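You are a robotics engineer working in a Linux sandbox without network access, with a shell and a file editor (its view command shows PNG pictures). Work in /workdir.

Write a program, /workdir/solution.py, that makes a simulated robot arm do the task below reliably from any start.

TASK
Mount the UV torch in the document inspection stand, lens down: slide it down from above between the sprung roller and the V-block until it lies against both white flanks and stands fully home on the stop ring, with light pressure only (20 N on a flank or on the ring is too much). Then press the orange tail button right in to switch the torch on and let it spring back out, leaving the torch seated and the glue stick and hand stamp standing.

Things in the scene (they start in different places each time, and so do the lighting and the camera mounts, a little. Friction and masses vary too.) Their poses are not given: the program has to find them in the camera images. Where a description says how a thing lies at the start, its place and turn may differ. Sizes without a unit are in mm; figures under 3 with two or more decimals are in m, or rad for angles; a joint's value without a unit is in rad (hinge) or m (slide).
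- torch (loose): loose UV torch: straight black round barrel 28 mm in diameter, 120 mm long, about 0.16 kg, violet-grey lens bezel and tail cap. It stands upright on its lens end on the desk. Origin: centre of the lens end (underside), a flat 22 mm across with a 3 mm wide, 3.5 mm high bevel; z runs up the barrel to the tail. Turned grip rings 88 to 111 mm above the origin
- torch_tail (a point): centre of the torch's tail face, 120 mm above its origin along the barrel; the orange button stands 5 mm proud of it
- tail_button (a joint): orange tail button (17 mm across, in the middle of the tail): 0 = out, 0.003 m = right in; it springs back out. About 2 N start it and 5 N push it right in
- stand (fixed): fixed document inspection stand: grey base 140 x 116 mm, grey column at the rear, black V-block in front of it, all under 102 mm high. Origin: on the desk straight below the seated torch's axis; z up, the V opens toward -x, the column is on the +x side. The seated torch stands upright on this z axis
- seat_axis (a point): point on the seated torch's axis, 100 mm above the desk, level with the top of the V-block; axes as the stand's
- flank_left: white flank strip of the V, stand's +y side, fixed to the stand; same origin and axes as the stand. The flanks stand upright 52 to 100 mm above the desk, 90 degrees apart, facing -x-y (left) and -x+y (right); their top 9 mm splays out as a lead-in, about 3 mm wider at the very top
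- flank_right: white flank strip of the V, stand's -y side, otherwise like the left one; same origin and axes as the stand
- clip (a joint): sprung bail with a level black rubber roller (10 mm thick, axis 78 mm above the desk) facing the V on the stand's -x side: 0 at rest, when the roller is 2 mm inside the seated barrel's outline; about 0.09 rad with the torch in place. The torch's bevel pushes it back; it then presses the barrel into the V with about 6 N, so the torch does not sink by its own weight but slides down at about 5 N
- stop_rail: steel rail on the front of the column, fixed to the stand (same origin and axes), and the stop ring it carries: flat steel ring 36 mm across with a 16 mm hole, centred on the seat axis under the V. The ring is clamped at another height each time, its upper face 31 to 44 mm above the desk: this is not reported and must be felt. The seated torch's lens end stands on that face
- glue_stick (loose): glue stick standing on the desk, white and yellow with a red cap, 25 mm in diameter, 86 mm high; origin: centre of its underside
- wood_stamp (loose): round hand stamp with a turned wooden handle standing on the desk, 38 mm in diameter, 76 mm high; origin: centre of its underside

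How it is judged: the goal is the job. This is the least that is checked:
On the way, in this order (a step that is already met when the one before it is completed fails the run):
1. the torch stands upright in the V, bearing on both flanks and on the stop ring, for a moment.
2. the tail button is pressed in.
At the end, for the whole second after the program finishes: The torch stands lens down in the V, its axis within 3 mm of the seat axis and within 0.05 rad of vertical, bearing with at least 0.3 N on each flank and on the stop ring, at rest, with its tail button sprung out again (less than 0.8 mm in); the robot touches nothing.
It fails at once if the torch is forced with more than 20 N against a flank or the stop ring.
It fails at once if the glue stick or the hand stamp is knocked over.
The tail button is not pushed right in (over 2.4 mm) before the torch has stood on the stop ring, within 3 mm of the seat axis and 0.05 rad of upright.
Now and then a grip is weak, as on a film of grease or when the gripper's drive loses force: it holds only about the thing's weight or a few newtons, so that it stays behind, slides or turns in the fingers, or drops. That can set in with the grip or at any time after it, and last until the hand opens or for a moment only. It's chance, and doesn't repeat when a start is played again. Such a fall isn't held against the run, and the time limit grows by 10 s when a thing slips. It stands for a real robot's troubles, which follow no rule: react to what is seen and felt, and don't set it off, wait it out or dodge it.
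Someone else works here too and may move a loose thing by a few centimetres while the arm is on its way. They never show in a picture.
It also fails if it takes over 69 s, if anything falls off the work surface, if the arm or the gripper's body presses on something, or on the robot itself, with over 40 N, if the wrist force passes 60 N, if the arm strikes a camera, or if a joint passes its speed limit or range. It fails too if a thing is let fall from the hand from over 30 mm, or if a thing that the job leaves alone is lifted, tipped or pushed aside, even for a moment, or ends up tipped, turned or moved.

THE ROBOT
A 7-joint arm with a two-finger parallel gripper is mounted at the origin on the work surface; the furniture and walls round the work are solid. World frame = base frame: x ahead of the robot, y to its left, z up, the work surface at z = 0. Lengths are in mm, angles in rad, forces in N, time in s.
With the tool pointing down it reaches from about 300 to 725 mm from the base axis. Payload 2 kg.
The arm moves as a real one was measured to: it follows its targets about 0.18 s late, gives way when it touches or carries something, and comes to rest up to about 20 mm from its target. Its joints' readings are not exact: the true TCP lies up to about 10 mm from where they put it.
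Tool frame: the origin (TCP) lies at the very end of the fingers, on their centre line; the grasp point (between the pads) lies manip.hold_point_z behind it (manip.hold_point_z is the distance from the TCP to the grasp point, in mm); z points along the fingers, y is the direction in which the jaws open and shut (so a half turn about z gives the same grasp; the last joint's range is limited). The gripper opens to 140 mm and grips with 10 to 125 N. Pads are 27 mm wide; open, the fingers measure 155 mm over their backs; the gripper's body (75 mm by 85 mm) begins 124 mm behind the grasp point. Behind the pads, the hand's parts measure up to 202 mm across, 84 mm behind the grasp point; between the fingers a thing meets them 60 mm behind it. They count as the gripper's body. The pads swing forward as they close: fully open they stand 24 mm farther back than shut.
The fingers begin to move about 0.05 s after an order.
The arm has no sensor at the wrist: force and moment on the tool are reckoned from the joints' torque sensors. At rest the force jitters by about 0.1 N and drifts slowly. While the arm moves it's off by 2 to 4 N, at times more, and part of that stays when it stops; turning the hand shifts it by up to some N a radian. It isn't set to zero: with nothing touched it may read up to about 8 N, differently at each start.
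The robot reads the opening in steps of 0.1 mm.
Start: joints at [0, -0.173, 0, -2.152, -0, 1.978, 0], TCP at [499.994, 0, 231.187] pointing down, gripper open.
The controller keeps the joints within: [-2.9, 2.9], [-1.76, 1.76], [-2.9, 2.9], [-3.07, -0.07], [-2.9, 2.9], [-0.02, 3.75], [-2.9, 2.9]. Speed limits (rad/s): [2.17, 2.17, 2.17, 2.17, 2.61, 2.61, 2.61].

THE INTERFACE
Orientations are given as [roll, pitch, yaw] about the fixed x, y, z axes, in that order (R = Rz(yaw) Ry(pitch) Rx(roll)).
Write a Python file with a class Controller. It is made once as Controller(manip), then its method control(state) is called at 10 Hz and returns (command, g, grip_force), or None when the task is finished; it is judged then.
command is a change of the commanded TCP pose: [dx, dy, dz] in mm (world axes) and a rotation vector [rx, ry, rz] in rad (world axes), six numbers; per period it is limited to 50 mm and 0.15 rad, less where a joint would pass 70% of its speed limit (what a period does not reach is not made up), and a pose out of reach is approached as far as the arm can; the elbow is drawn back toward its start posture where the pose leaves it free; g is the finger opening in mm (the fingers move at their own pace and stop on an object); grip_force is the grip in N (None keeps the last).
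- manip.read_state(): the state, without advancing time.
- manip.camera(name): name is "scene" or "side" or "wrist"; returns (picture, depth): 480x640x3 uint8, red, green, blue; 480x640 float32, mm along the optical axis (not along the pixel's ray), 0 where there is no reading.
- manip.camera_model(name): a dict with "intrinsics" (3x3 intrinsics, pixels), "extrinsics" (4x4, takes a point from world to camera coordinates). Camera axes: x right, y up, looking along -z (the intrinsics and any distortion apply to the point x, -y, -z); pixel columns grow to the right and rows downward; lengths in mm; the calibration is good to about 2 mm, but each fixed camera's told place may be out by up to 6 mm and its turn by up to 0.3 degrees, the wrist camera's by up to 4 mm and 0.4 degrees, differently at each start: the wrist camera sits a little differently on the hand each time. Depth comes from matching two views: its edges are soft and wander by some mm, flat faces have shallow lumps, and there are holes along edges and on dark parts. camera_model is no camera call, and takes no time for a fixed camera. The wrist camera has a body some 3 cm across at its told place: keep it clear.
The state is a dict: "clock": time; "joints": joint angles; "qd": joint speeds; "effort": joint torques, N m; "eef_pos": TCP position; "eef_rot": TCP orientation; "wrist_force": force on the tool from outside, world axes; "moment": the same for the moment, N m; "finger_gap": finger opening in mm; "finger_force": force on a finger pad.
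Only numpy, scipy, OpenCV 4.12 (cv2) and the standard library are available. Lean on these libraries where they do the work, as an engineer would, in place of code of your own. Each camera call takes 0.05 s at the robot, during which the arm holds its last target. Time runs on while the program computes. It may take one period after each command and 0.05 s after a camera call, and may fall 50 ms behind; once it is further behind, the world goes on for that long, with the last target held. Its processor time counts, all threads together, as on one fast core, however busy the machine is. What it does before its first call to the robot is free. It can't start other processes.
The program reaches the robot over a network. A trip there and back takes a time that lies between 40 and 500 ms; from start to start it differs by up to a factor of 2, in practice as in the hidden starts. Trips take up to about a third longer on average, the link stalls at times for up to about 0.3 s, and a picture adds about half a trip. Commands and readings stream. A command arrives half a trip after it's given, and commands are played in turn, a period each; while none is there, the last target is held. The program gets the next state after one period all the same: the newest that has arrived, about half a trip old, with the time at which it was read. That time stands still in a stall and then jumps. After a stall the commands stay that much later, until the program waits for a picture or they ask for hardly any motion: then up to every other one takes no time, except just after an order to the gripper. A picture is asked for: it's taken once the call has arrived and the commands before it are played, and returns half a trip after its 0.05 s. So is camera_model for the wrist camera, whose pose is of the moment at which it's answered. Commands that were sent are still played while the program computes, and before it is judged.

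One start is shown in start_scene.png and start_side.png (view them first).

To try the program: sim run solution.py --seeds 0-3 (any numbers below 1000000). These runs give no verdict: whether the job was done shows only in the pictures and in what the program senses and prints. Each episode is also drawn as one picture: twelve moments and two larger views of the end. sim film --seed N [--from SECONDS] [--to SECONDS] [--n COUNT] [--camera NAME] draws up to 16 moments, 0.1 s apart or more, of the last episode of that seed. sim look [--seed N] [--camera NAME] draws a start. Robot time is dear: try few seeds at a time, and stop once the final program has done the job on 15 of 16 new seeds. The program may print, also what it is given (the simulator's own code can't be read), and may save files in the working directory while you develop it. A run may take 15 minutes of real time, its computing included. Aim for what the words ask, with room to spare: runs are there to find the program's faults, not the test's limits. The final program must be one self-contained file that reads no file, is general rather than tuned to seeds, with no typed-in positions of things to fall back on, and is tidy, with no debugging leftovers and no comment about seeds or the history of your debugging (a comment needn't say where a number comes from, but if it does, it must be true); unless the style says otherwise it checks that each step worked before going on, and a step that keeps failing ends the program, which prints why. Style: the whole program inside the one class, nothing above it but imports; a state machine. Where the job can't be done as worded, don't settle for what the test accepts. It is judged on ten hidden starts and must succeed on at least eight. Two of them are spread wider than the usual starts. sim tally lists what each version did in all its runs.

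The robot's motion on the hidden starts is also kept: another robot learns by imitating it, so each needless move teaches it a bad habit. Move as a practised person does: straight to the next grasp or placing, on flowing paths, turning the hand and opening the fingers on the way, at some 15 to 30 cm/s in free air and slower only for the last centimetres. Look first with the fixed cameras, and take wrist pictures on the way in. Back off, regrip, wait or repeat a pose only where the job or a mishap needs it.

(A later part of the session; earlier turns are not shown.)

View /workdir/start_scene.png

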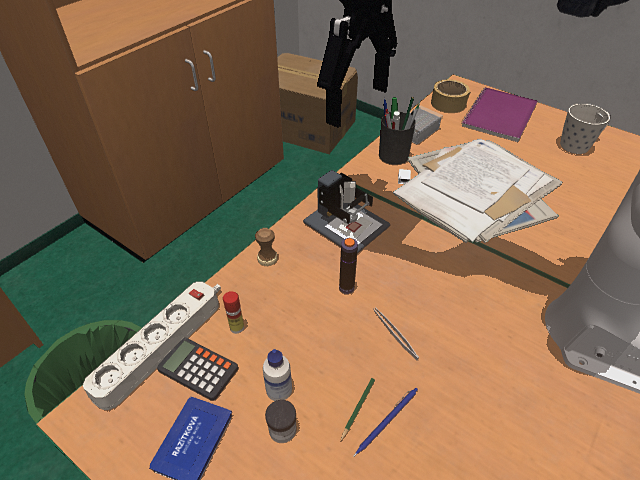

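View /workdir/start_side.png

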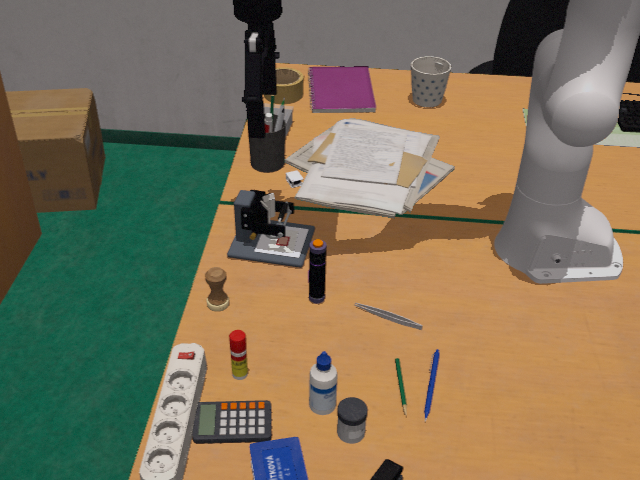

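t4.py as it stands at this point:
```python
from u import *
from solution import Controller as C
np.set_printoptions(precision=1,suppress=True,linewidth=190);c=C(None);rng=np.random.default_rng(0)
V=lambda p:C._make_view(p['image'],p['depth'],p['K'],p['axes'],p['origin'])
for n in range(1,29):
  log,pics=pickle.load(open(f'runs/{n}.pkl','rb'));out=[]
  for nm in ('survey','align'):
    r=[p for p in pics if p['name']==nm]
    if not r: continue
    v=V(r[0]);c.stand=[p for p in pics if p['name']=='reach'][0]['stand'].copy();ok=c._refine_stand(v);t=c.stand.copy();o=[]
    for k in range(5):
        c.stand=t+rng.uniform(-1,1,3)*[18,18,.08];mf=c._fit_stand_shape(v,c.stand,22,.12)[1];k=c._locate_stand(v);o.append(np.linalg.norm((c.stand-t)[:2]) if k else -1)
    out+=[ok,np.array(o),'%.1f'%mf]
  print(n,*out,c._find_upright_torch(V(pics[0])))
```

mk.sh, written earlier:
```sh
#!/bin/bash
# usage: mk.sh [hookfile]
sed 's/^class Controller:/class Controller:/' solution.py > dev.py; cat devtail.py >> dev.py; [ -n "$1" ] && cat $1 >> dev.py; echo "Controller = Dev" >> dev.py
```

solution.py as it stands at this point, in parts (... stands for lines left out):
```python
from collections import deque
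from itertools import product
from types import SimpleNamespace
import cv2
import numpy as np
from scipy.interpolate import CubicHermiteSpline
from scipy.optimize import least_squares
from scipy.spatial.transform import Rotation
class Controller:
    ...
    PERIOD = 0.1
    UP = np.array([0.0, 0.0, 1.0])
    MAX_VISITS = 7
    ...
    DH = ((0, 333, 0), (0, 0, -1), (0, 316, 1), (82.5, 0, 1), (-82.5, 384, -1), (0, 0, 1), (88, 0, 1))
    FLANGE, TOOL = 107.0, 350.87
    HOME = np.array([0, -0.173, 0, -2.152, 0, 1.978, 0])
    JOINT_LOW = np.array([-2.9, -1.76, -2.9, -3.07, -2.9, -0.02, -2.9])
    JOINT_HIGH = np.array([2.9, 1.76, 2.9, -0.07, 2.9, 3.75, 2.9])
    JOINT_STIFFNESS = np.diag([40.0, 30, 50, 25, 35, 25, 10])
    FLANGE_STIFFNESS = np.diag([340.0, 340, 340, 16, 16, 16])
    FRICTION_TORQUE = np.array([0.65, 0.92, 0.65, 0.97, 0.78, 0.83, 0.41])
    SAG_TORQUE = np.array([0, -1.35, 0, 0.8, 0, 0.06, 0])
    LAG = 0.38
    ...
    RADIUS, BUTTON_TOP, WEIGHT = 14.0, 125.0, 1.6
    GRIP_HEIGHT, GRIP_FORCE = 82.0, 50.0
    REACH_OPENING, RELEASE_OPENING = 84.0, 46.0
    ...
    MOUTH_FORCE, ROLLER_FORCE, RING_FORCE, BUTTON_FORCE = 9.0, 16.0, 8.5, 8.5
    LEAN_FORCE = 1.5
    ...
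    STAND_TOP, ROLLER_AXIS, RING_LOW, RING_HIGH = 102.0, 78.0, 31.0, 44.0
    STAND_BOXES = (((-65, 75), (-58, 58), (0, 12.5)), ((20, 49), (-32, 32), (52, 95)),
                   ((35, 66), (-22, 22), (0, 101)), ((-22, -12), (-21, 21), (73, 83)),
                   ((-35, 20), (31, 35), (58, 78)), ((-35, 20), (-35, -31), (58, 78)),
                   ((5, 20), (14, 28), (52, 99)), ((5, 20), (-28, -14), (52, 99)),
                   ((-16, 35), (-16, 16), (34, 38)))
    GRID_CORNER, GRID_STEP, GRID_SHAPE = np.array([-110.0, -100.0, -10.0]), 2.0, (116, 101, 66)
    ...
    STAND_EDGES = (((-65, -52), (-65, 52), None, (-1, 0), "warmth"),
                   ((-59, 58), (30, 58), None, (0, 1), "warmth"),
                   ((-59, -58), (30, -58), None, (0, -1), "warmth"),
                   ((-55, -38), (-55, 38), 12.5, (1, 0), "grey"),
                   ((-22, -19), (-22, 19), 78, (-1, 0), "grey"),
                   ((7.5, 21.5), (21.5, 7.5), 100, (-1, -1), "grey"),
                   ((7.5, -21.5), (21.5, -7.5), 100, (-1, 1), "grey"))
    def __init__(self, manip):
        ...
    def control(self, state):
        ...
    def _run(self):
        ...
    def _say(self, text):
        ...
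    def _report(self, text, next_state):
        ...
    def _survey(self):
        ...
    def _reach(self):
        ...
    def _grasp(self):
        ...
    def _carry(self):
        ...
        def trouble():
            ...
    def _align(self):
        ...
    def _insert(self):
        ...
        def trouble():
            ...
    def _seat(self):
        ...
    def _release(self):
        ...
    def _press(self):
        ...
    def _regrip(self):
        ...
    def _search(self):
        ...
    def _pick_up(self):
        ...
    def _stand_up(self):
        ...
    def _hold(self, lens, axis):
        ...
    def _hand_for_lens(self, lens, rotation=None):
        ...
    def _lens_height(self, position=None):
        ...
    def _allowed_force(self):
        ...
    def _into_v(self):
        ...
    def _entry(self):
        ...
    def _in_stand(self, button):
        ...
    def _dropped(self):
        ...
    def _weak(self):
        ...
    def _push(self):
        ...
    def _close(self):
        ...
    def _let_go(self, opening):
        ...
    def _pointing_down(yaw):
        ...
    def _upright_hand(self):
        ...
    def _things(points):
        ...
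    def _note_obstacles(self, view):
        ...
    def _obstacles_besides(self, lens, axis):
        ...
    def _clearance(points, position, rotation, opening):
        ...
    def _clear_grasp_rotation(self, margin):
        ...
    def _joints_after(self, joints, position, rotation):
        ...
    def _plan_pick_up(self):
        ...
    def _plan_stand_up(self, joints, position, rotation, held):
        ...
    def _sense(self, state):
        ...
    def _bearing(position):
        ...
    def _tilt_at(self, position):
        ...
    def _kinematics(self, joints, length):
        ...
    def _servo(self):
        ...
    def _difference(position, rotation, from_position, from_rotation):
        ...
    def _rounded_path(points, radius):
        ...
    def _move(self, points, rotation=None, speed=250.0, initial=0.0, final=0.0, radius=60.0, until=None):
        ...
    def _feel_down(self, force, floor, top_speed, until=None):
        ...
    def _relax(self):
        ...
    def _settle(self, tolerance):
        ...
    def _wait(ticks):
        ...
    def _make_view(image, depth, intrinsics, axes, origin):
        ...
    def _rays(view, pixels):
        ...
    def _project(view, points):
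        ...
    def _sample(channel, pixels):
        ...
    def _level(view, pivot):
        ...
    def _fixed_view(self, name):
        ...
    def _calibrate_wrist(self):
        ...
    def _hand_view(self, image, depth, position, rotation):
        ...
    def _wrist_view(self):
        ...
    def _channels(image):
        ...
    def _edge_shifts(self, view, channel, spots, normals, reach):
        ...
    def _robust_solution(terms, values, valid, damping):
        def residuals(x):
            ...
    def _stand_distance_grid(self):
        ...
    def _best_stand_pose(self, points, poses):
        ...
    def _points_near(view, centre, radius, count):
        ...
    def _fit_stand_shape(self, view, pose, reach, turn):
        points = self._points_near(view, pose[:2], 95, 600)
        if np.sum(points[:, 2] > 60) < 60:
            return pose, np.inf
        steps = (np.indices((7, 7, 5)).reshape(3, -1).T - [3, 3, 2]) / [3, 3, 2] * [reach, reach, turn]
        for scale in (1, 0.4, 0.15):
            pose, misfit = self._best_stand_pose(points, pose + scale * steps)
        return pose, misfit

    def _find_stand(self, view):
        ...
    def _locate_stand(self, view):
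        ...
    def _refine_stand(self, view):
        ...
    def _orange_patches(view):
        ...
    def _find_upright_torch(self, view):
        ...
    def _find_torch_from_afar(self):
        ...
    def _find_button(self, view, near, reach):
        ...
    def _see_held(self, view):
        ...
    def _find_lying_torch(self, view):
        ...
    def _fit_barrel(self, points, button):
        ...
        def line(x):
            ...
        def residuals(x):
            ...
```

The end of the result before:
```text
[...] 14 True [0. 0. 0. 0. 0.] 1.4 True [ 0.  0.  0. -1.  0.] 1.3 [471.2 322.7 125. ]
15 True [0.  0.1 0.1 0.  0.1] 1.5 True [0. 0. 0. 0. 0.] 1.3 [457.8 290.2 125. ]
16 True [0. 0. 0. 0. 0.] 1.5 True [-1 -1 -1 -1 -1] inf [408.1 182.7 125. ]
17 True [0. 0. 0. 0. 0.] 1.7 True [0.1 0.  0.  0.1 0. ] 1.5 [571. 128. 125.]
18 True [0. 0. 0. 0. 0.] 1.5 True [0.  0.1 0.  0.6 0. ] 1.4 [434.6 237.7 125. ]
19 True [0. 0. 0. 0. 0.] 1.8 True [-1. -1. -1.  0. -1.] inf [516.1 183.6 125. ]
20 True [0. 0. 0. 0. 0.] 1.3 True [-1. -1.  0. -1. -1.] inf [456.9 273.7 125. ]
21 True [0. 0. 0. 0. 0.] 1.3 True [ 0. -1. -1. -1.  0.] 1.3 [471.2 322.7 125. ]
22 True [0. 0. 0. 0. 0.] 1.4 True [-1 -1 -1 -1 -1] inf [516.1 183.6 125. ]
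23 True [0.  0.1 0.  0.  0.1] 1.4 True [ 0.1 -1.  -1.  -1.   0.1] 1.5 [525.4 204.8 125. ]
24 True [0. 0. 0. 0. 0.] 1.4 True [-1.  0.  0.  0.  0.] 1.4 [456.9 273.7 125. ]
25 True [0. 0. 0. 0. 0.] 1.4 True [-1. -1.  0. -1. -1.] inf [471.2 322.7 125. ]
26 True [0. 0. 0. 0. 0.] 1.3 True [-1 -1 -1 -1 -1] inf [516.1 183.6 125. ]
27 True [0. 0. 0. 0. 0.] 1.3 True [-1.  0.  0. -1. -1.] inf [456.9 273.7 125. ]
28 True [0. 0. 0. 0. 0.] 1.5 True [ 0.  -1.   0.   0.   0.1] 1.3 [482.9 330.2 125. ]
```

```bash
cd /workdir; sed -i 's/np.sum(points\[:, 2\] > 60) < 60/np.sum(points[:, 2] > 60) < 15/' solution.py; python3 t4.py | cut -c1-90
cat > h_fade.py <<'E'
def hook(s,out):
    if s.t0 is None and s.name=='carry' and s.pos[2]>84: s.t0=1
    if s.t0==1:
        if out[1]>30: s.t0=2
        else: return out[0],27.6,10
    return out
Dev.hook=hook
_l=Dev._locate_stand
def loc(s,v):
    if s.name=='survey': return False
    return _l(s,v)
Dev._locate_stand=loc
E
./mk.sh h_fade.py; sim run dev.py --seeds 20-21 | grep -v drawn; cat > h_drop.py <<'E'
def hook(s,out):
    if s.t0 is None and s.name=='carry' and s.pos[2]>180: s.t0=s.state['clock']
    if s.t0 is not None and s.state['clock']<s.t0+.35: return out[0],30.5,10
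    return out
Dev.hook=hook
E
./mk.sh h_drop.py; sim run dev.py --seeds 22-25
```

```text
1 True [0. 0. 0. 0. 0.] 1.5 True [0. 0. 0. 0. 0.] 1.3 [390.9 321.9 125. ]
2 True [0. 0. 0. 0. 0.] 1.6 True [0.  1.3 0.1 0.1 0.1] 1.8 [492.4 237.8 125. ]
3 True [0. 0. 0. 0. 0.] 1.5 True [0. 0. 0. 0. 0.] 2.1 [563.6  86.4 125. ]
4 True [0. 0. 0. 0. 0.] 1.4 True [0. 0. 0. 0. 0.] 1.3 [510.8 299.8 125. ]
5 True [0.1 0.1 0.1 0.2 0.1] 1.5 True [0.  0.  0.1 0.  0. ] 1.3 [370.1 344.1 125. ]
6 True [0.  0.1 0.1 0.  0. ] 1.8 True [0.1 0.  0.1 0.  0.1] 1.5 [509.9 262.5 125. ]
7 True [0. 0. 0. 0. 0.] 1.4 True [0. 0. 0. 0. 0.] 1.2 [492.5 295.7 125. ]
8 True [0. 0. 0. 0. 0.] 1.4 [492.5 295.7 125. ]
9 True [0.2 0.2 0.1 0.1 0.1] 1.5 True [0. 0. 0. 0. 0.] 2.0 [370.1 344.1 125. ]
10 True [0.  0.1 0.  0.  0. ] 1.6 True [0. 0. 0. 0. 0.] 1.6 [509.9 262.5 125. ]
11 True [0. 0. 0. 0. 0.] 1.6 True [0. 0. 0. 0. 0.] 1.5 [394.  203.2 125. ]
12 True [0. 0. 0. 0. 0.] 1.5 True [0.  0.1 0.  0.  0. ] 1.6 [463.5 326.2 125. ]
13 True [0.  0.  0.1 0.  0. ] 1.5 True [0. 0. 0. 0. 0.] 1.3 [489.6 147.2 125. ]
14 True [0. 0. 0. 0. 0.] 1.4 True [0. 0. 0. 0. 0.] 1.3 [471.2 322.7 125. ]
15 True [0.  0.1 0.1 0.  0.1] 1.5 True [0. 0. 0. 0. 0.] 1.3 [457.8 290.2 125. ]
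16 True [0. 0. 0. 0. 0.] 1.5 True [0. 0. 0. 0. 0.] 1.3 [408.1 182.7 125. ]
17 True [0. 0. 0. 0. 0.] 1.7 True [0.1 0.  0.  0.1 0. ] 1.5 [571. 128. 125.]
18 True [0. 0. 0. 0. 0.] 1.5 True [0.  0.1 0.  0.6 0. ] 1.4 [434.6 237.7 125. ]
19 True [0. 0. 0. 0. 0.] 1.8 True [0.1 0.1 0.1 0.  0. ] 1.8 [516.1 183.6 125. ]
20 True [0. 0. 0. 0. 0.] 1.3 True [0.  0.  0.  0.  0.1] 1.4 [456.9 273.7 125. ]
21 True [0. 0. 0. 0. 0.] 1.3 True [0. 0. 0. 0. 0.] 1.3 [471.2 322.7 125. ]
22 True [0. 0. 0. 0. 0.] 1.4 True [0.  0.1 0.1 0.1 0. ] 1.6 [516.1 183.6 125. ]
23 True [0.  0.1 0.  0.  0.1] 1.4 True [0.1 0.  0.  0.  0.1] 1.5 [525.4 204.8 125. ]
24 True [0. 0. 0. 0. 0.] 1.4 True [0. 0. 0. 0. 0.] 1.4 [456.9 273.7 125. ]
25 True [0. 0. 0. 0. 0.] 1.4 True [0.  0.1 0.  0.  0. ] 1.4 [471.2 322.7 125. ]
26 True [0. 0. 0. 0. 0.] 1.3 True [0. 0. 0. 0. 0.] 1.5 [516.1 183.6 125. ]
27 True [0. 0. 0. 0. 0.] 1.3 True [-1.  0.  0.  0.  0.] 1.2 [456.9 273.7 125. ]
28 True [0. 0. 0. 0. 0.] 1.5 True [0.  0.  0.  0.  0.1] 1.3 [482.9 330.2 125. ]
seed 20: ran (17.37 s, 0.08 s of it while the program computed)
  peaks (forces smoothed over 0.04 s; joint_speed as a share of its limit): {'wrist_N': 8.79, 'joint_speed': 0.24}; upsets: ['torch was moved 26 mm at 1.0 s']
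  printed:
      0.0 s  survey
      0.5 s  reach
      1.8 s  grasp
      3.4 s  carry
      5.1 s  the grip went weak: the torch is back on the desk
      5.1 s  regrip
      5.7 s  grasp
      6.3 s  carry
      7.9 s  align
      8.6 s  the torch's place over the V is not yet sure
      8.6 s  align
      8.8 s  insert
     10.5 s  seat
     12.6 s  the ring is 35.5 mm above the desk
     12.6 s  release
     13.8 s  press
     16.0 s  the button took 9.9 N and is out again
     16.0 s  done
    saved 30
seed 21: ran (17.21 s, 0.07 s of it while the program computed)
  peaks (forces smoothed over 0.04 s; joint_speed as a share of its limit): {'wrist_N': 9.05, 'joint_speed': 0.25}
  printed:
      0.0 s  survey
      0.5 s  reach
      2.2 s  grasp
      3.3 s  carry
      4.7 s  the grip went weak: the torch is back on the desk
      4.7 s  regrip
      5.3 s  grasp
      5.9 s  carry
      7.7 s  align
      8.5 s  the torch's place over the V is not yet sure
      8.5 s  align
      8.8 s  insert
     10.5 s  seat
     12.4 s  the ring is 39.9 mm above the desk
     12.4 s  release
     13.6 s  press
     15.9 s  the button took 9.1 N and is out again
     15.9 s  done
    saved 29
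2 run
seed 22: ran (36.09 s, 0.26 s of it while the program computed)
  peaks (forces smoothed over 0.04 s; joint_speed as a share of its limit): {'wrist_N': 11.04, 'joint_speed': 0.44}
  printed:
      0.0 s  survey
      0.6 s  reach
      1.9 s  grasp
      3.6 s  carry
      5.2 s  align
      6.0 s  the torch slipped out of the fingers
      6.0 s  search
      8.5 s  pick_up
     13.7 s  stand_up
     21.6 s  reach
     23.1 s  grasp
     24.7 s  carry
     26.2 s  align
     26.7 s  insert
     28.5 s  seat
     30.8 s  the ring is 35.9 mm above the desk
     30.8 s  release
     32.3 s  press
     34.7 s  the button took 10.1 N and is out again
     34.7 s  done
    saved 34
seed 23: ran (12.85 s, 0.23 s of it while the program computed)
  peaks (forces smoothed over 0.04 s; joint_speed as a share of its limit): {'wrist_N': 15.75, 'joint_speed': 0.23}; upsets: ['torch was moved 27 mm at 1.3 s']
  printed:
      0.0 s  survey
      0.5 s  reach
      2.5 s  grasp
      4.0 s  carry
      5.7 s  the grip went weak: the torch is back on the desk
      5.7 s  regrip
      6.3 s  grasp
      8.3 s  carry
     10.1 s  the torch slipped out of the fingers
     10.1 s  search
     11.4 s  pick_up
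     11.4 s  giving up: the fallen torch cannot be gripped where it lies
     11.4 s  failed
    saved 32
seed 24: ran (8.94 s, 0.35 s of it while the program computed)
  peaks (forces smoothed over 0.04 s; joint_speed as a share of its limit): {'wrist_N': 3.16, 'joint_speed': 0.26}; upsets: ['torch was moved 35 mm at 1.3 s']
  printed:
      0.0 s  survey
      0.6 s  reach
      2.3 s  grasp
      4.5 s  carry
      6.1 s  the torch slipped out of the fingers
      6.1 s  search
      7.4 s  pick_up
      7.4 s  giving up: the fallen torch cannot be gripped where it lies
      7.4 s  failed
    saved 31
seed 25: ran (34.38 s, 0.33 s of it while the program computed)
  peaks (forces smoothed over 0.04 s; joint_speed as a share of its limit): {'wrist_N': 11.24, 'joint_speed': 0.65}
  printed:
      0.0 s  survey
      0.5 s  reach
      2.2 s  grasp
      3.3 s  carry
      4.8 s  the torch slipped out of the fingers
      4.8 s  search
      6.0 s  pick_up
     10.5 s  stand_up
     19.0 s  reach
     21.7 s  grasp
     22.9 s  carry
     24.7 s  align
     25.1 s  insert
     26.8 s  seat
     29.2 s  the ring is 31.5 mm above the desk
     29.2 s  release
     30.4 s  press
     33.0 s  the button took 9.9 N and is out again
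     33.0 s  done
    saved 33
seed 22 drawn, picture: /workdir/pics/film_40_22.png
seed 23 drawn, picture: /workdir/pics/film_40_23.png
seed 24 drawn, picture: /workdir/pics/film_40_24.png
seed 25 drawn, picture: /workdir/pics/film_40_25.png
4 run
```

```bash
cd /workdir && wc -l solution.py && cat solution.py | head -520
```

```bash
cd /workdir && cat solution.py | tail -n +521
```

View /workdir/pics/film_40_23.png

View /workdir/pics/film_40_24.png

```text
1097 solution.py
from collections import deque
from itertools import product
from types import SimpleNamespace

import cv2
import numpy as np
from scipy.interpolate import CubicHermiteSpline
from scipy.optimize import least_squares
from scipy.spatial.transform import Rotation


class Controller:
    """Seats the UV torch in the inspection stand and presses its tail button.

    A state machine. Each state is a generator that yields once per control period and
    returns the name of the next state:

        survey > reach > grasp > carry > align > insert > seat > release > press > done
        grip weak or sliding:  regrip > grasp
        torch lost:            search > reach, or search > pick_up > stand_up > search

    Poses are the arm's own readings, turned and lifted so that the desk, as the wrist camera
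    sees it, is the plane z = 0. Units: mm, rad, N, s.
    """

    PERIOD = 0.1
    UP = np.array([0.0, 0.0, 1.0])
    MAX_VISITS = 7

    # The arm: modified DH rows (a, d, sine of the twist), and a model of how it follows targets.
    DH = ((0, 333, 0), (0, 0, -1), (0, 316, 1), (82.5, 0, 1), (-82.5, 384, -1), (0, 0, 1), (88, 0, 1))
    FLANGE, TOOL = 107.0, 350.87
    HOME = np.array([0, -0.173, 0, -2.152, 0, 1.978, 0])
    JOINT_LOW = np.array([-2.9, -1.76, -2.9, -3.07, -2.9, -0.02, -2.9])
    JOINT_HIGH = np.array([2.9, 1.76, 2.9, -0.07, 2.9, 3.75, 2.9])
    JOINT_STIFFNESS = np.diag([40.0, 30, 50, 25, 35, 25, 10])
    FLANGE_STIFFNESS = np.diag([340.0, 340, 340, 16, 16, 16])
    FRICTION_TORQUE = np.array([0.65, 0.92, 0.65, 0.97, 0.78, 0.83, 0.41])
    SAG_TORQUE = np.array([0, -1.35, 0, 0.8, 0, 0.06, 0])
    LAG = 0.38

    # The torch; heights are measured from its lens end.
    RADIUS, BUTTON_TOP, WEIGHT = 14.0, 125.0, 1.6
    GRIP_HEIGHT, GRIP_FORCE = 82.0, 50.0
    REACH_OPENING, RELEASE_OPENING = 84.0, 46.0

    # Downward forces at the V's mouth, at the roller, on the ring and on the button; sideways into the V.
    MOUTH_FORCE, ROLLER_FORCE, RING_FORCE, BUTTON_FORCE = 9.0, 16.0, 8.5, 8.5
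    LEAN_FORCE = 1.5

    # The stand in its own frame, and boxes (x, y and z range) that approximate its shape.
    STAND_TOP, ROLLER_AXIS, RING_LOW, RING_HIGH = 102.0, 78.0, 31.0, 44.0
    STAND_BOXES = (((-65, 75), (-58, 58), (0, 12.5)), ((20, 49), (-32, 32), (52, 95)),
                   ((35, 66), (-22, 22), (0, 101)), ((-22, -12), (-21, 21), (73, 83)),
                   ((-35, 20), (31, 35), (58, 78)), ((-35, 20), (-35, -31), (58, 78)),
                   ((5, 20), (14, 28), (52, 99)), ((5, 20), (-28, -14), (52, 99)),
                   ((-16, 35), (-16, 16), (34, 38)))
    GRID_CORNER, GRID_STEP, GRID_SHAPE = np.array([-110.0, -100.0, -10.0]), 2.0, (116, 101, 66)
    # Its edges in a picture: two ends, height (None: the base's outline), rising direction, channel.
    STAND_EDGES = (((-65, -52), (-65, 52), None, (-1, 0), "warmth"),
                   ((-59, 58), (30, 58), None, (0, 1), "warmth"),
                   ((-59, -58), (30, -58), None, (0, -1), "warmth"),
                   ((-55, -38), (-55, 38), 12.5, (1, 0), "grey"),
                   ((-22, -19), (-22, 19), 78, (-1, 0), "grey"),
                   ((7.5, 21.5), (21.5, 7.5), 100, (-1, -1), "grey"),
                   ((7.5, -21.5), (21.5, -7.5), 100, (-1, 1), "grey"))

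    def __init__(self, manip):
        self.manip = manip
        self.stand_distance = self._stand_distance_grid()
        self.state = self.pos = self.rot = self.force = None
        self.tilt, self.desk_height = np.zeros(3), 0.0
        self.mount = None

        position, matrix, _ = self._kinematics(self.HOME, self.TOOL)
        self.sent_pos, self.sent_rot = position, Rotation.from_matrix(matrix)
        self.goal_pos, self.goal_rot = self.sent_pos, self.sent_rot
        self.history = deque([(0.0, self.goal_pos, self.goal_rot)], maxlen=8)
        self.stride, self.friction_side, self.trim = np.zeros(6), np.zeros(7), np.zeros(7)
        self.touching = self.leaning = False
        self.payload = self.pressing = 0.0
        self.opening = 140.0

        self.first_views = {}        # each fixed camera's first picture
        self.obstacles = None        # points on the things that stand on the desk
        self.stand = None            # x, y, yaw
        self.stand_is_exact = False  # whether the wrist camera has measured it
        self.button = None           # top of the button of the upright torch
        self.parking = None          # where the torch last stood on the desk
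        self.lying = None            # lens end and axis of the fallen torch
        self.held = None             # lens end and axis of the torch in the tool frame
        self.free_force = 0.0        # vertical force reading with nothing touched
        self.machine = self._run()

    def control(self, state):
        self._sense(state)
        if not next(self.machine, False):
            return None
        return self._servo(), self.opening, self.GRIP_FORCE

    # ------------------------------------------------------------------ states

    def _run(self):
        states = {"survey": self._survey, "reach": self._reach, "grasp": self._grasp, "carry": self._carry,
                  "align": self._align, "insert": self._insert, "seat": self._seat, "release": self._release,
                  "press": self._press, "regrip": self._regrip, "search": self._search,
                  "pick_up": self._pick_up, "stand_up": self._stand_up}
        visits = dict.fromkeys(states, 0)
        name = "survey"
        while name in states:
            visits[name] += 1
            if visits[name] > self.MAX_VISITS:
                name = self._report(f"giving up: the step '{name}' keeps failing", "failed")
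            else:
                self._say(name)
                name = yield from states[name]()
        self._say(name)

    def _say(self, text):
        print(f"{self.state['clock']:5.1f} s  {text}")

    def _report(self, text, next_state):
        self._say(text)
        return next_state

    def _survey(self):
        """Find stand and torch with a fixed camera; the stand ties its picture to the wrist camera's."""
        for name in ("scene", "side"):
            view = self.first_views[name] = self._fixed_view(name)
            coarse, button = self._find_stand(view), self._find_upright_torch(view)
            self.stand = coarse if self.stand is None else self.stand
            self.button = self.button if button is None else button
            if self.stand is not None and self.button is not None:
                break
        if self.stand is None:
            yield True
            return self._report("the stand does not show", "survey")
        self.stand_is_exact = self._locate_stand(self._calibrate_wrist())
        shift = np.zeros(3) if coarse is None else np.r_[self.stand[:2] - coarse[:2], 0]
        self.obstacles = self._things(view.points) + shift
        self._relax()
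        if self.button is None:
            return self._report("the torch does not show", "search")
        self.button = self.button + shift
        return "reach"

    def _reach(self):
        """Swing to a point over the torch and look at it on the way in."""
        self.opening = self.REACH_OPENING
        above = self.button + 18 * self.UP
        corner = np.r_[above[:2], np.clip(self.goal_pos[2], above[2], above[2] + 55)]
        route = [corner, above]
        if self.goal_pos[2] < above[2] - 10:
            route.insert(0, np.r_[self.goal_pos[:2], above[2]])
        yield from self._move(route, self._clear_grasp_rotation(14), final=100)
        view = self._wrist_view()
        button = self._find_button(view, self.button, 90)
        if button is None:
            return self._report("the torch is not where it was", "search")
        self.button = button
        self._note_obstacles(view)
        return "grasp"

    def _grasp(self):
        """Lower the open fingers round the barrel, check their place, and close them."""
        grip = self.button - (self.BUTTON_TOP - self.GRIP_HEIGHT) * self.UP
        rotation = self._clear_grasp_rotation(6)
        free = self.force[2]
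        if np.linalg.norm((grip - self.goal_pos)[:2]) > 15 or (rotation * self.goal_rot.inv()).magnitude() > 0.1:
            yield from self._move([np.r_[grip[:2], self.goal_pos[2]]], rotation, speed=150)
        corner = np.r_[grip[:2], (grip[2] + 2 * self.goal_pos[2]) / 3]
        if (yield from self._move([corner, grip], speed=160, initial=np.linalg.norm(self.stride[:3]) / self.PERIOD,
                                  until=lambda: self.force[2] - free > 10)):
            return self._report("the fingers met something", "search")
        yield from self._settle(25.0)
        button = self._find_button(self._wrist_view(), self.button, 70)
        if button is None:
            return self._report("the torch is not between the fingers", "search")
        shift, self.button = button - self.button, button
        if np.linalg.norm(shift) > 15:
            return self._report("the torch has moved", "reach")
        if np.linalg.norm(shift) > 2.5:
            yield from self._move([grip + shift], speed=80)
        yield from self._settle(3.5)
        if not (yield from self._close()):
            return self._report("the fingers closed on no torch", "search")
        self._hold(button - self.BUTTON_TOP * self.UP, self.UP)
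        if self._weak():
            return self._report("the grip is weak", "regrip")
        if self._in_stand(button):
            return "insert"
        self.parking = button[:2]
        return "carry"

    def _carry(self):
        """Lift the torch clear of everything and bring it over the V; put it back if the grip fades early."""
        self.payload = self.WEIGHT
        over = self._hand_for_lens(np.r_[self._entry(), self.STAND_TOP + 38])
        start = self.goal_pos

        def trouble():
            return self._dropped() or (self._weak() and np.linalg.norm((self.goal_pos - start)[:2]) < 30)

        if not (yield from self._move([np.r_[start[:2], over[2]], over, over - 10 * self.UP], radius=45, until=trouble)):
            return "align"
        if not self._dropped():
            free = self.force[2]
            yield from self._move([np.r_[start[:2], self.goal_pos[2]], start], speed=150, radius=20,
                                  until=lambda: self._dropped() or self.force[2] - free > 10)
            yield from self._settle(4.0)
        if self._dropped():
            return self._report("the torch slipped out of the fingers", "search")
        return self._report("the grip went weak: the torch is back on the desk", "regrip")

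    def _align(self):
        """See the stand and the torch in the hand in one picture."""
        yield from self._settle(9.0)
        view = self._wrist_view()
        if self._dropped():
            return self._report("the torch slipped out of the fingers", "search")
        before = self.stand
        if not (self.stand_is_exact and self._refine_stand(view)):
            self.stand_is_exact = self._locate_stand(view) or self.stand_is_exact
        seen = self._see_held(view)
        if seen and self.stand_is_exact and np.linalg.norm((self.stand - before)[:2]) < 8:
            return "insert"
        yield from self._move([self._hand_for_lens(np.r_[self._entry(), self.STAND_TOP + 28])], speed=100)
        return self._report("the torch's place over the V is not yet sure", "align")

    def _insert(self):
        """Slide the torch down the V and past the roller, and check that it went with the hand."""
        axis = self.goal_rot.apply(self.held.axis)
        rotation = Rotation.align_vectors(self.UP, axis)[0] * self.goal_rot
        mouth = self._hand_for_lens(np.r_[self._entry(), self.STAND_TOP + 4], rotation)
        off_line = np.linalg.norm((mouth - self.goal_pos)[:2]) > 4 or axis[2] < np.cos(0.04)
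        self.free_force = self.force[2]
        if off_line and self._lens_height() > 90:
            yield from self._move([np.r_[mouth[:2], max(mouth[2], self.goal_pos[2])]], rotation, speed=80)
            yield from self._settle(2.5)
        elif self.goal_pos[2] < mouth[2]:
            rotation = self.goal_rot

        def trouble():
            return (self._dropped() or self._push() > self._allowed_force()
                    or (self._weak() and self._lens_height() < self.ROLLER_AXIS))

        stopped = False
        if self.goal_pos[2] > mouth[2]:
            stopped = yield from self._move([mouth, mouth - 21 * self.UP], rotation, speed=70, final=45, until=trouble)
        self.touching = self.leaning = True
        depth = min(self._lens_height(self.goal_pos) - (self.RING_HIGH + 4), self.goal_pos[2] - self.STAND_TOP - 12)
        if not stopped and depth > 1:
            yield from self._move([self.goal_pos - depth * self.UP], speed=45, initial=45, final=25, until=trouble)
        before = self.held.lens
        seen = self._see_held(self._wrist_view())
        if self._dropped():
            return self._report("the torch slipped out of the fingers", "search")
        if self._weak() or (seen and np.linalg.norm(self.held.lens - before) > 6):
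            return self._report("the torch slid in the fingers", "regrip")
        return "seat"

    def _seat(self):
        """Feel for the stop ring."""
        floor = max(self.pos[2] - self._lens_height() + self.RING_LOW - 4, self.STAND_TOP + 6)
        stopped = yield from self._feel_down(self._allowed_force, floor, 16, until=self._weak)
        if self._dropped():
            return self._report("the torch slipped out of the fingers", "search")
        if not stopped:
            return self._report("the torch slid in the fingers", "regrip")
        if self._lens_height() < self.RING_HIGH + 4:
            return self._report(f"the ring is {self._lens_height():.1f} mm above the desk", "release")
        self._relax()
        yield from self._move([self._hand_for_lens(np.r_[self._entry(), self.STAND_TOP + 25])], speed=100)
        return self._report("the torch is stuck above the ring", "align")

    def _release(self):
        """Let go, rise over the button, and check that the torch stands home."""
        lens_height = self._lens_height()
        yield from self._let_go(self.RELEASE_OPENING)
        expected = np.r_[self.stand[:2], lens_height + self.BUTTON_TOP]
        yield from self._move([expected + 8 * self.UP], speed=160)
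        button = self._find_button(self._wrist_view(), expected, 60)
        if button is None or not self._in_stand(button):
            return self._report("the torch is not in the stand", "search")
        self.button = button
        if button[2] - self.BUTTON_TOP > self.RING_HIGH + 3:
            return self._report("the torch is not home", "grasp")
        return "press"

    def _press(self):
        """Push the button in with the shut fingertips, lift off, and check the result."""
        top = self.button
        for _ in range(8):
            if self.pos[2] > top[2] + 2:
                break
            yield True
        self.opening = 0.0
        yield from self._wait(2)
        self.free_force = self.force[2]
        stopped = yield from self._feel_down(lambda: self.BUTTON_FORCE, top[2] - 20, 22)
        travel, peak = top[2] - self.pos[2], self._push()
        self._relax()
        yield from self._move([top + 55 * self.UP], speed=160)
        yield from self._settle(20.0)
        button = self._find_button(self._wrist_view(), top, 30)
        if button is None or not self._in_stand(button):
            return self._report("the torch is not in the stand", "search")
        if not stopped or travel < -2 or button[2] < top[2] - 2:
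            yield from self._move([top + 8 * self.UP], speed=160)
            return self._report("the button did not go in and out", "press")
        return self._report(f"the button took {peak:.1f} N and is out again", "done")

    def _regrip(self):
        """Leave the torch where it stands, on the desk or in the V, and take a fresh grip."""
        lens = self.pos + self.rot.apply(self.held.lens)
        yield from self._let_go(self.RELEASE_OPENING)
        button = self._find_button(self._wrist_view(), lens + self.BUTTON_TOP * self.UP, 60)
        if button is None or np.linalg.norm((button - lens)[:2]) > 15:
            return self._report("the torch is not between the fingers", "search")
        self.button = button
        return "grasp"

    def _search(self):
        """Look for the torch from above; if it does not show, move to where a fixed camera has it."""
        self.touching = self.leaning = False
        self.payload, self.held = 0.0, None
        self.opening = max(self.opening, self.RELEASE_OPENING)
        lookout = np.r_[self.goal_pos[:2], 235]
        yield from self._move([np.r_[self.goal_pos[:2], max(self.goal_pos[2], 200)], lookout], self._upright_hand())
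        self.opening = 140.0
        yield from self._wait(4)
        last = None
        for _ in range(8):
            view = self._wrist_view()
            self._note_obstacles(view)
            button = self._find_button(view, self.pos, 600)
            if button is not None and button[2] > self.BUTTON_TOP - 6:
                self.button = button
                return "reach"
            self.lying = self._find_lying_torch(view)
            if self.lying is None:
                break
            if last is not None and np.linalg.norm(self.lying.lens - last.lens) < 3:
                self.parking = last.lens[:2] if self.parking is None else self.parking
                return "pick_up"
            last = self.lying
            yield True
        place = self._find_torch_from_afar()
        if place is not None:
            place = place * np.clip(np.hypot(*place), 350, 680) / np.hypot(*place)
            yield from self._move([np.r_[place, lookout[2]]])
        return "search"

    def _pick_up(self):
        """Take the fallen torch with a leaning hand, so that it can be turned upright."""
        plan = self._plan_pick_up()
        if plan is None:
            return self._report("giving up: the fallen torch cannot be gripped where it lies", "failed")
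        self.opening = self.RELEASE_OPENING + 6
        back = -plan.rotation.apply(self.UP)
        poised = plan.position + 50 * back
        yield from self._move([np.r_[poised[:2], 190], poised], plan.rotation, radius=40)
        yield from self._settle(2.5)
        lying, position = self._find_lying_torch(self._wrist_view()), plan.position
        if lying is not None:
            shift = lying.lens - self.lying.lens + (lying.axis - self.lying.axis) * plan.along
            if np.linalg.norm(shift) > 20 or lying.axis @ self.lying.axis < 0.97:
                return self._report("the torch has moved", "search")
            self.lying, position = lying, position + shift * [1, 1, 0]
        free = self.force[2]
        yield from self._move([position + 30 * back, position], speed=80, until=lambda: self.force[2] - free > 8)
        yield from self._settle(2.0)
        if not (yield from self._close()):
            return self._report("the fingers closed on no torch", "search")
        if self._weak():
            yield from self._let_go(self.RELEASE_OPENING)
            yield from self._close()
        self._hold(self.lying.lens, self.lying.axis)
        return "stand_up"

    def _stand_up(self):
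        """Turn the torch lens down, stand it on a free spot, and back off it."""
        self.payload = self.WEIGHT
        plan = self._plan_stand_up(self.state["joints"], self.goal_pos, self.goal_rot, self.held)
        if plan is None:
            return self._report("giving up: there is no place to stand the torch up", "failed")
        over = np.r_[plan.position[:2], 215]
        lost = (yield from self._move([np.r_[self.goal_pos[:2], 170]], final=100, until=self._dropped)) or (
            yield from self._move([over], plan.rotation, initial=100, until=self._dropped))
        if lost:
            return self._report("the torch slipped out of the fingers", "search")
        yield from self._settle(5.0)
        self._see_held(self._wrist_view())
        rotation = Rotation.align_vectors(self.UP, self.goal_rot.apply(self.held.axis))[0] * self.goal_rot
        landing = self._hand_for_lens(np.r_[plan.spot, 0], rotation)
        if (yield from self._move([np.r_[landing[:2], landing[2] + 90], landing + 8 * self.UP], rotation,
                                  speed=180, until=self._dropped)):
            return self._report("the torch slipped out of the fingers", "search")
        yield from self._settle(3.0)
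        self.free_force = self.force[2]
        yield from self._feel_down(lambda: 4.0, landing[2] - 12, 22)
        yield from self._let_go(self.REACH_OPENING)
        clear = self.goal_pos - 55 * self.goal_rot.apply(self.UP)
        yield from self._move([clear, np.r_[clear[:2], 190]], speed=180, radius=25)
        self.button = np.r_[plan.spot, self.BUTTON_TOP]
        return "reach"

    # ------------------------------------------------------------------ the torch in the hand

    def _hold(self, lens, axis):
        self.held = SimpleNamespace(lens=self.rot.inv().apply(lens - self.pos) * [1, 0, 1],
                                    axis=self.rot.inv().apply(axis) * [1, 0, 1])

    def _hand_for_lens(self, lens, rotation=None):
        """Where the hand must be for the held torch's lens end to be at `lens`."""
        return lens - (self.goal_rot if rotation is None else rotation).apply(self.held.lens)

    def _lens_height(self, position=None):
        return (self.pos if position is None else position)[2] + self.rot.apply(self.held.lens)[2]

    def _allowed_force(self):
        height = self._lens_height()
        if height > self.ROLLER_AXIS + 9:
            return self.MOUTH_FORCE
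        return self.ROLLER_FORCE if height >= self.RING_HIGH + 4 else self.RING_FORCE

    def _into_v(self):
        return np.array([np.cos(self.stand[2]), np.sin(self.stand[2]), 0])

    def _entry(self):
        """The line down which the torch goes: a millimetre deeper in the V than the seat axis."""
        return self.stand[:2] + self._into_v()[:2]

    def _in_stand(self, button):
        return np.linalg.norm(button[:2] - self.stand[:2]) < 15 and button[2] > self.BUTTON_TOP + self.RING_LOW - 6

    def _dropped(self):
        return self.state["finger_gap"] < 1.5 * self.RADIUS

    def _weak(self):
        return self.state["finger_force"] < 0.6 * self.GRIP_FORCE

    def _push(self):
        return self.force[2] - self.free_force

    def _close(self):
        """Close the fingers. True if they stop on something as thick as the barrel."""
        self.opening = 0.0
        for _ in range(15):
            clock, gap = self.state["clock"], self.state["finger_gap"]
            yield True
            resting = self.state["clock"] > clock and abs(self.state["finger_gap"] - gap) < 0.3
            if not self._weak() or (resting and gap < 2 * self.RADIUS + 4):
                break
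        return abs(self.state["finger_gap"] - 2 * self.RADIUS) < 6

    def _let_go(self, opening):
        """Take the load off the fingers, then open them."""
        self._relax()
        self.payload = 0.0
        yield from self._wait(2)
        self.opening = opening
        for _ in range(10):
            yield True
            if self.state["finger_gap"] > 2 * self.RADIUS + 1.5:
                break

    # ------------------------------------------------------------------ planning

    @staticmethod
    def _pointing_down(yaw):
        return Rotation.from_euler("xyz", [np.pi, 0, yaw])

    def _upright_hand(self):
        """The hand pointing down, turned as it is now."""
        return Rotation.align_vectors(-self.UP, self.goal_rot.apply(self.UP))[0] * self.goal_rot

    @staticmethod
    def _things(points):
        return points[(points[:, 2] > 8) & (points[:, 2] < 135) & (np.hypot(*points[:, :2].T) > 200)]

    def _note_obstacles(self, view):
        """Replace the obstacle points that this wrist picture sees past with its own."""
        pixels, depths = self._project(view, self.obstacles)
        inside = np.all((pixels > 0) & (pixels < [639, 479]), axis=1) & (depths > 0)
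        columns, rows = np.where(inside[:, None], pixels, 0).astype(int).T
        seen = inside & (view.depth[rows, columns] > depths - 12)
        hand = (view.depth > 0) & (view.depth < np.linalg.norm(self.mount.origin))
        blurred = cv2.dilate(hand.astype(np.uint8), np.ones((25, 25), np.uint8))[tuple(view.pixels.T[::-1])]
        self.obstacles = np.vstack([self.obstacles[~seen], self._things(view.points[blurred == 0])[::3]])

    def _obstacles_besides(self, lens, axis):
        """The obstacle points that do not belong to a torch with this pose."""
        relative = self.obstacles - lens
        along = np.clip(relative @ axis, 0, self.BUTTON_TOP)
        return self.obstacles[np.linalg.norm(relative - along[:, None] * axis, axis=1) > self.RADIUS + 12]

    @staticmethod
    def _clearance(points, position, rotation, opening):
        """The room between the hand and the points, a few stray ones aside."""
        points = points[np.abs(points[:, :2] - position[:2]).max(axis=1) < 260]
        local = (points - position) @ rotation.as_matrix()
        local[:, 1] = np.abs(local[:, 1])
        half, tip = opening / 2, -24 * (opening / 140) ** 2
        room = np.full(len(local), 100.0)
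        for low, high in (((-14, half, -65), (14, half + 12, tip)), ((-20, 0, -145), (20, half + 38, -65)),
                          ((-44, 0, -250), (44, 44, -143)), ((-92, 0, -245), (-44, 36, -203))):
            room = np.minimum(room, np.linalg.norm(local - np.clip(local, low, high), axis=1))
        return np.sort(room)[4] if len(room) > 4 else 100.0

    def _clear_grasp_rotation(self, margin):
        """The least turn of the hand that keeps the open fingers clear of the torch's neighbours."""
        lens = self.button - self.BUTTON_TOP * self.UP
        points = self._obstacles_besides(lens, self.UP)
        points = points[points[:, 2] > 55]
        yaw = np.clip(self._upright_hand().as_euler("xyz")[2], -1.3, 1.3)
        best_room, best = -1.0, None
        for turn in (0, 0.3, -0.3, 0.6, -0.6, 0.9, -0.9, 1.3, -1.3):
            rotation = self._pointing_down(np.clip(yaw + turn, -1.5, 1.5))
            room = self._clearance(points, lens + self.GRIP_HEIGHT * self.UP, rotation, self.REACH_OPENING)
```

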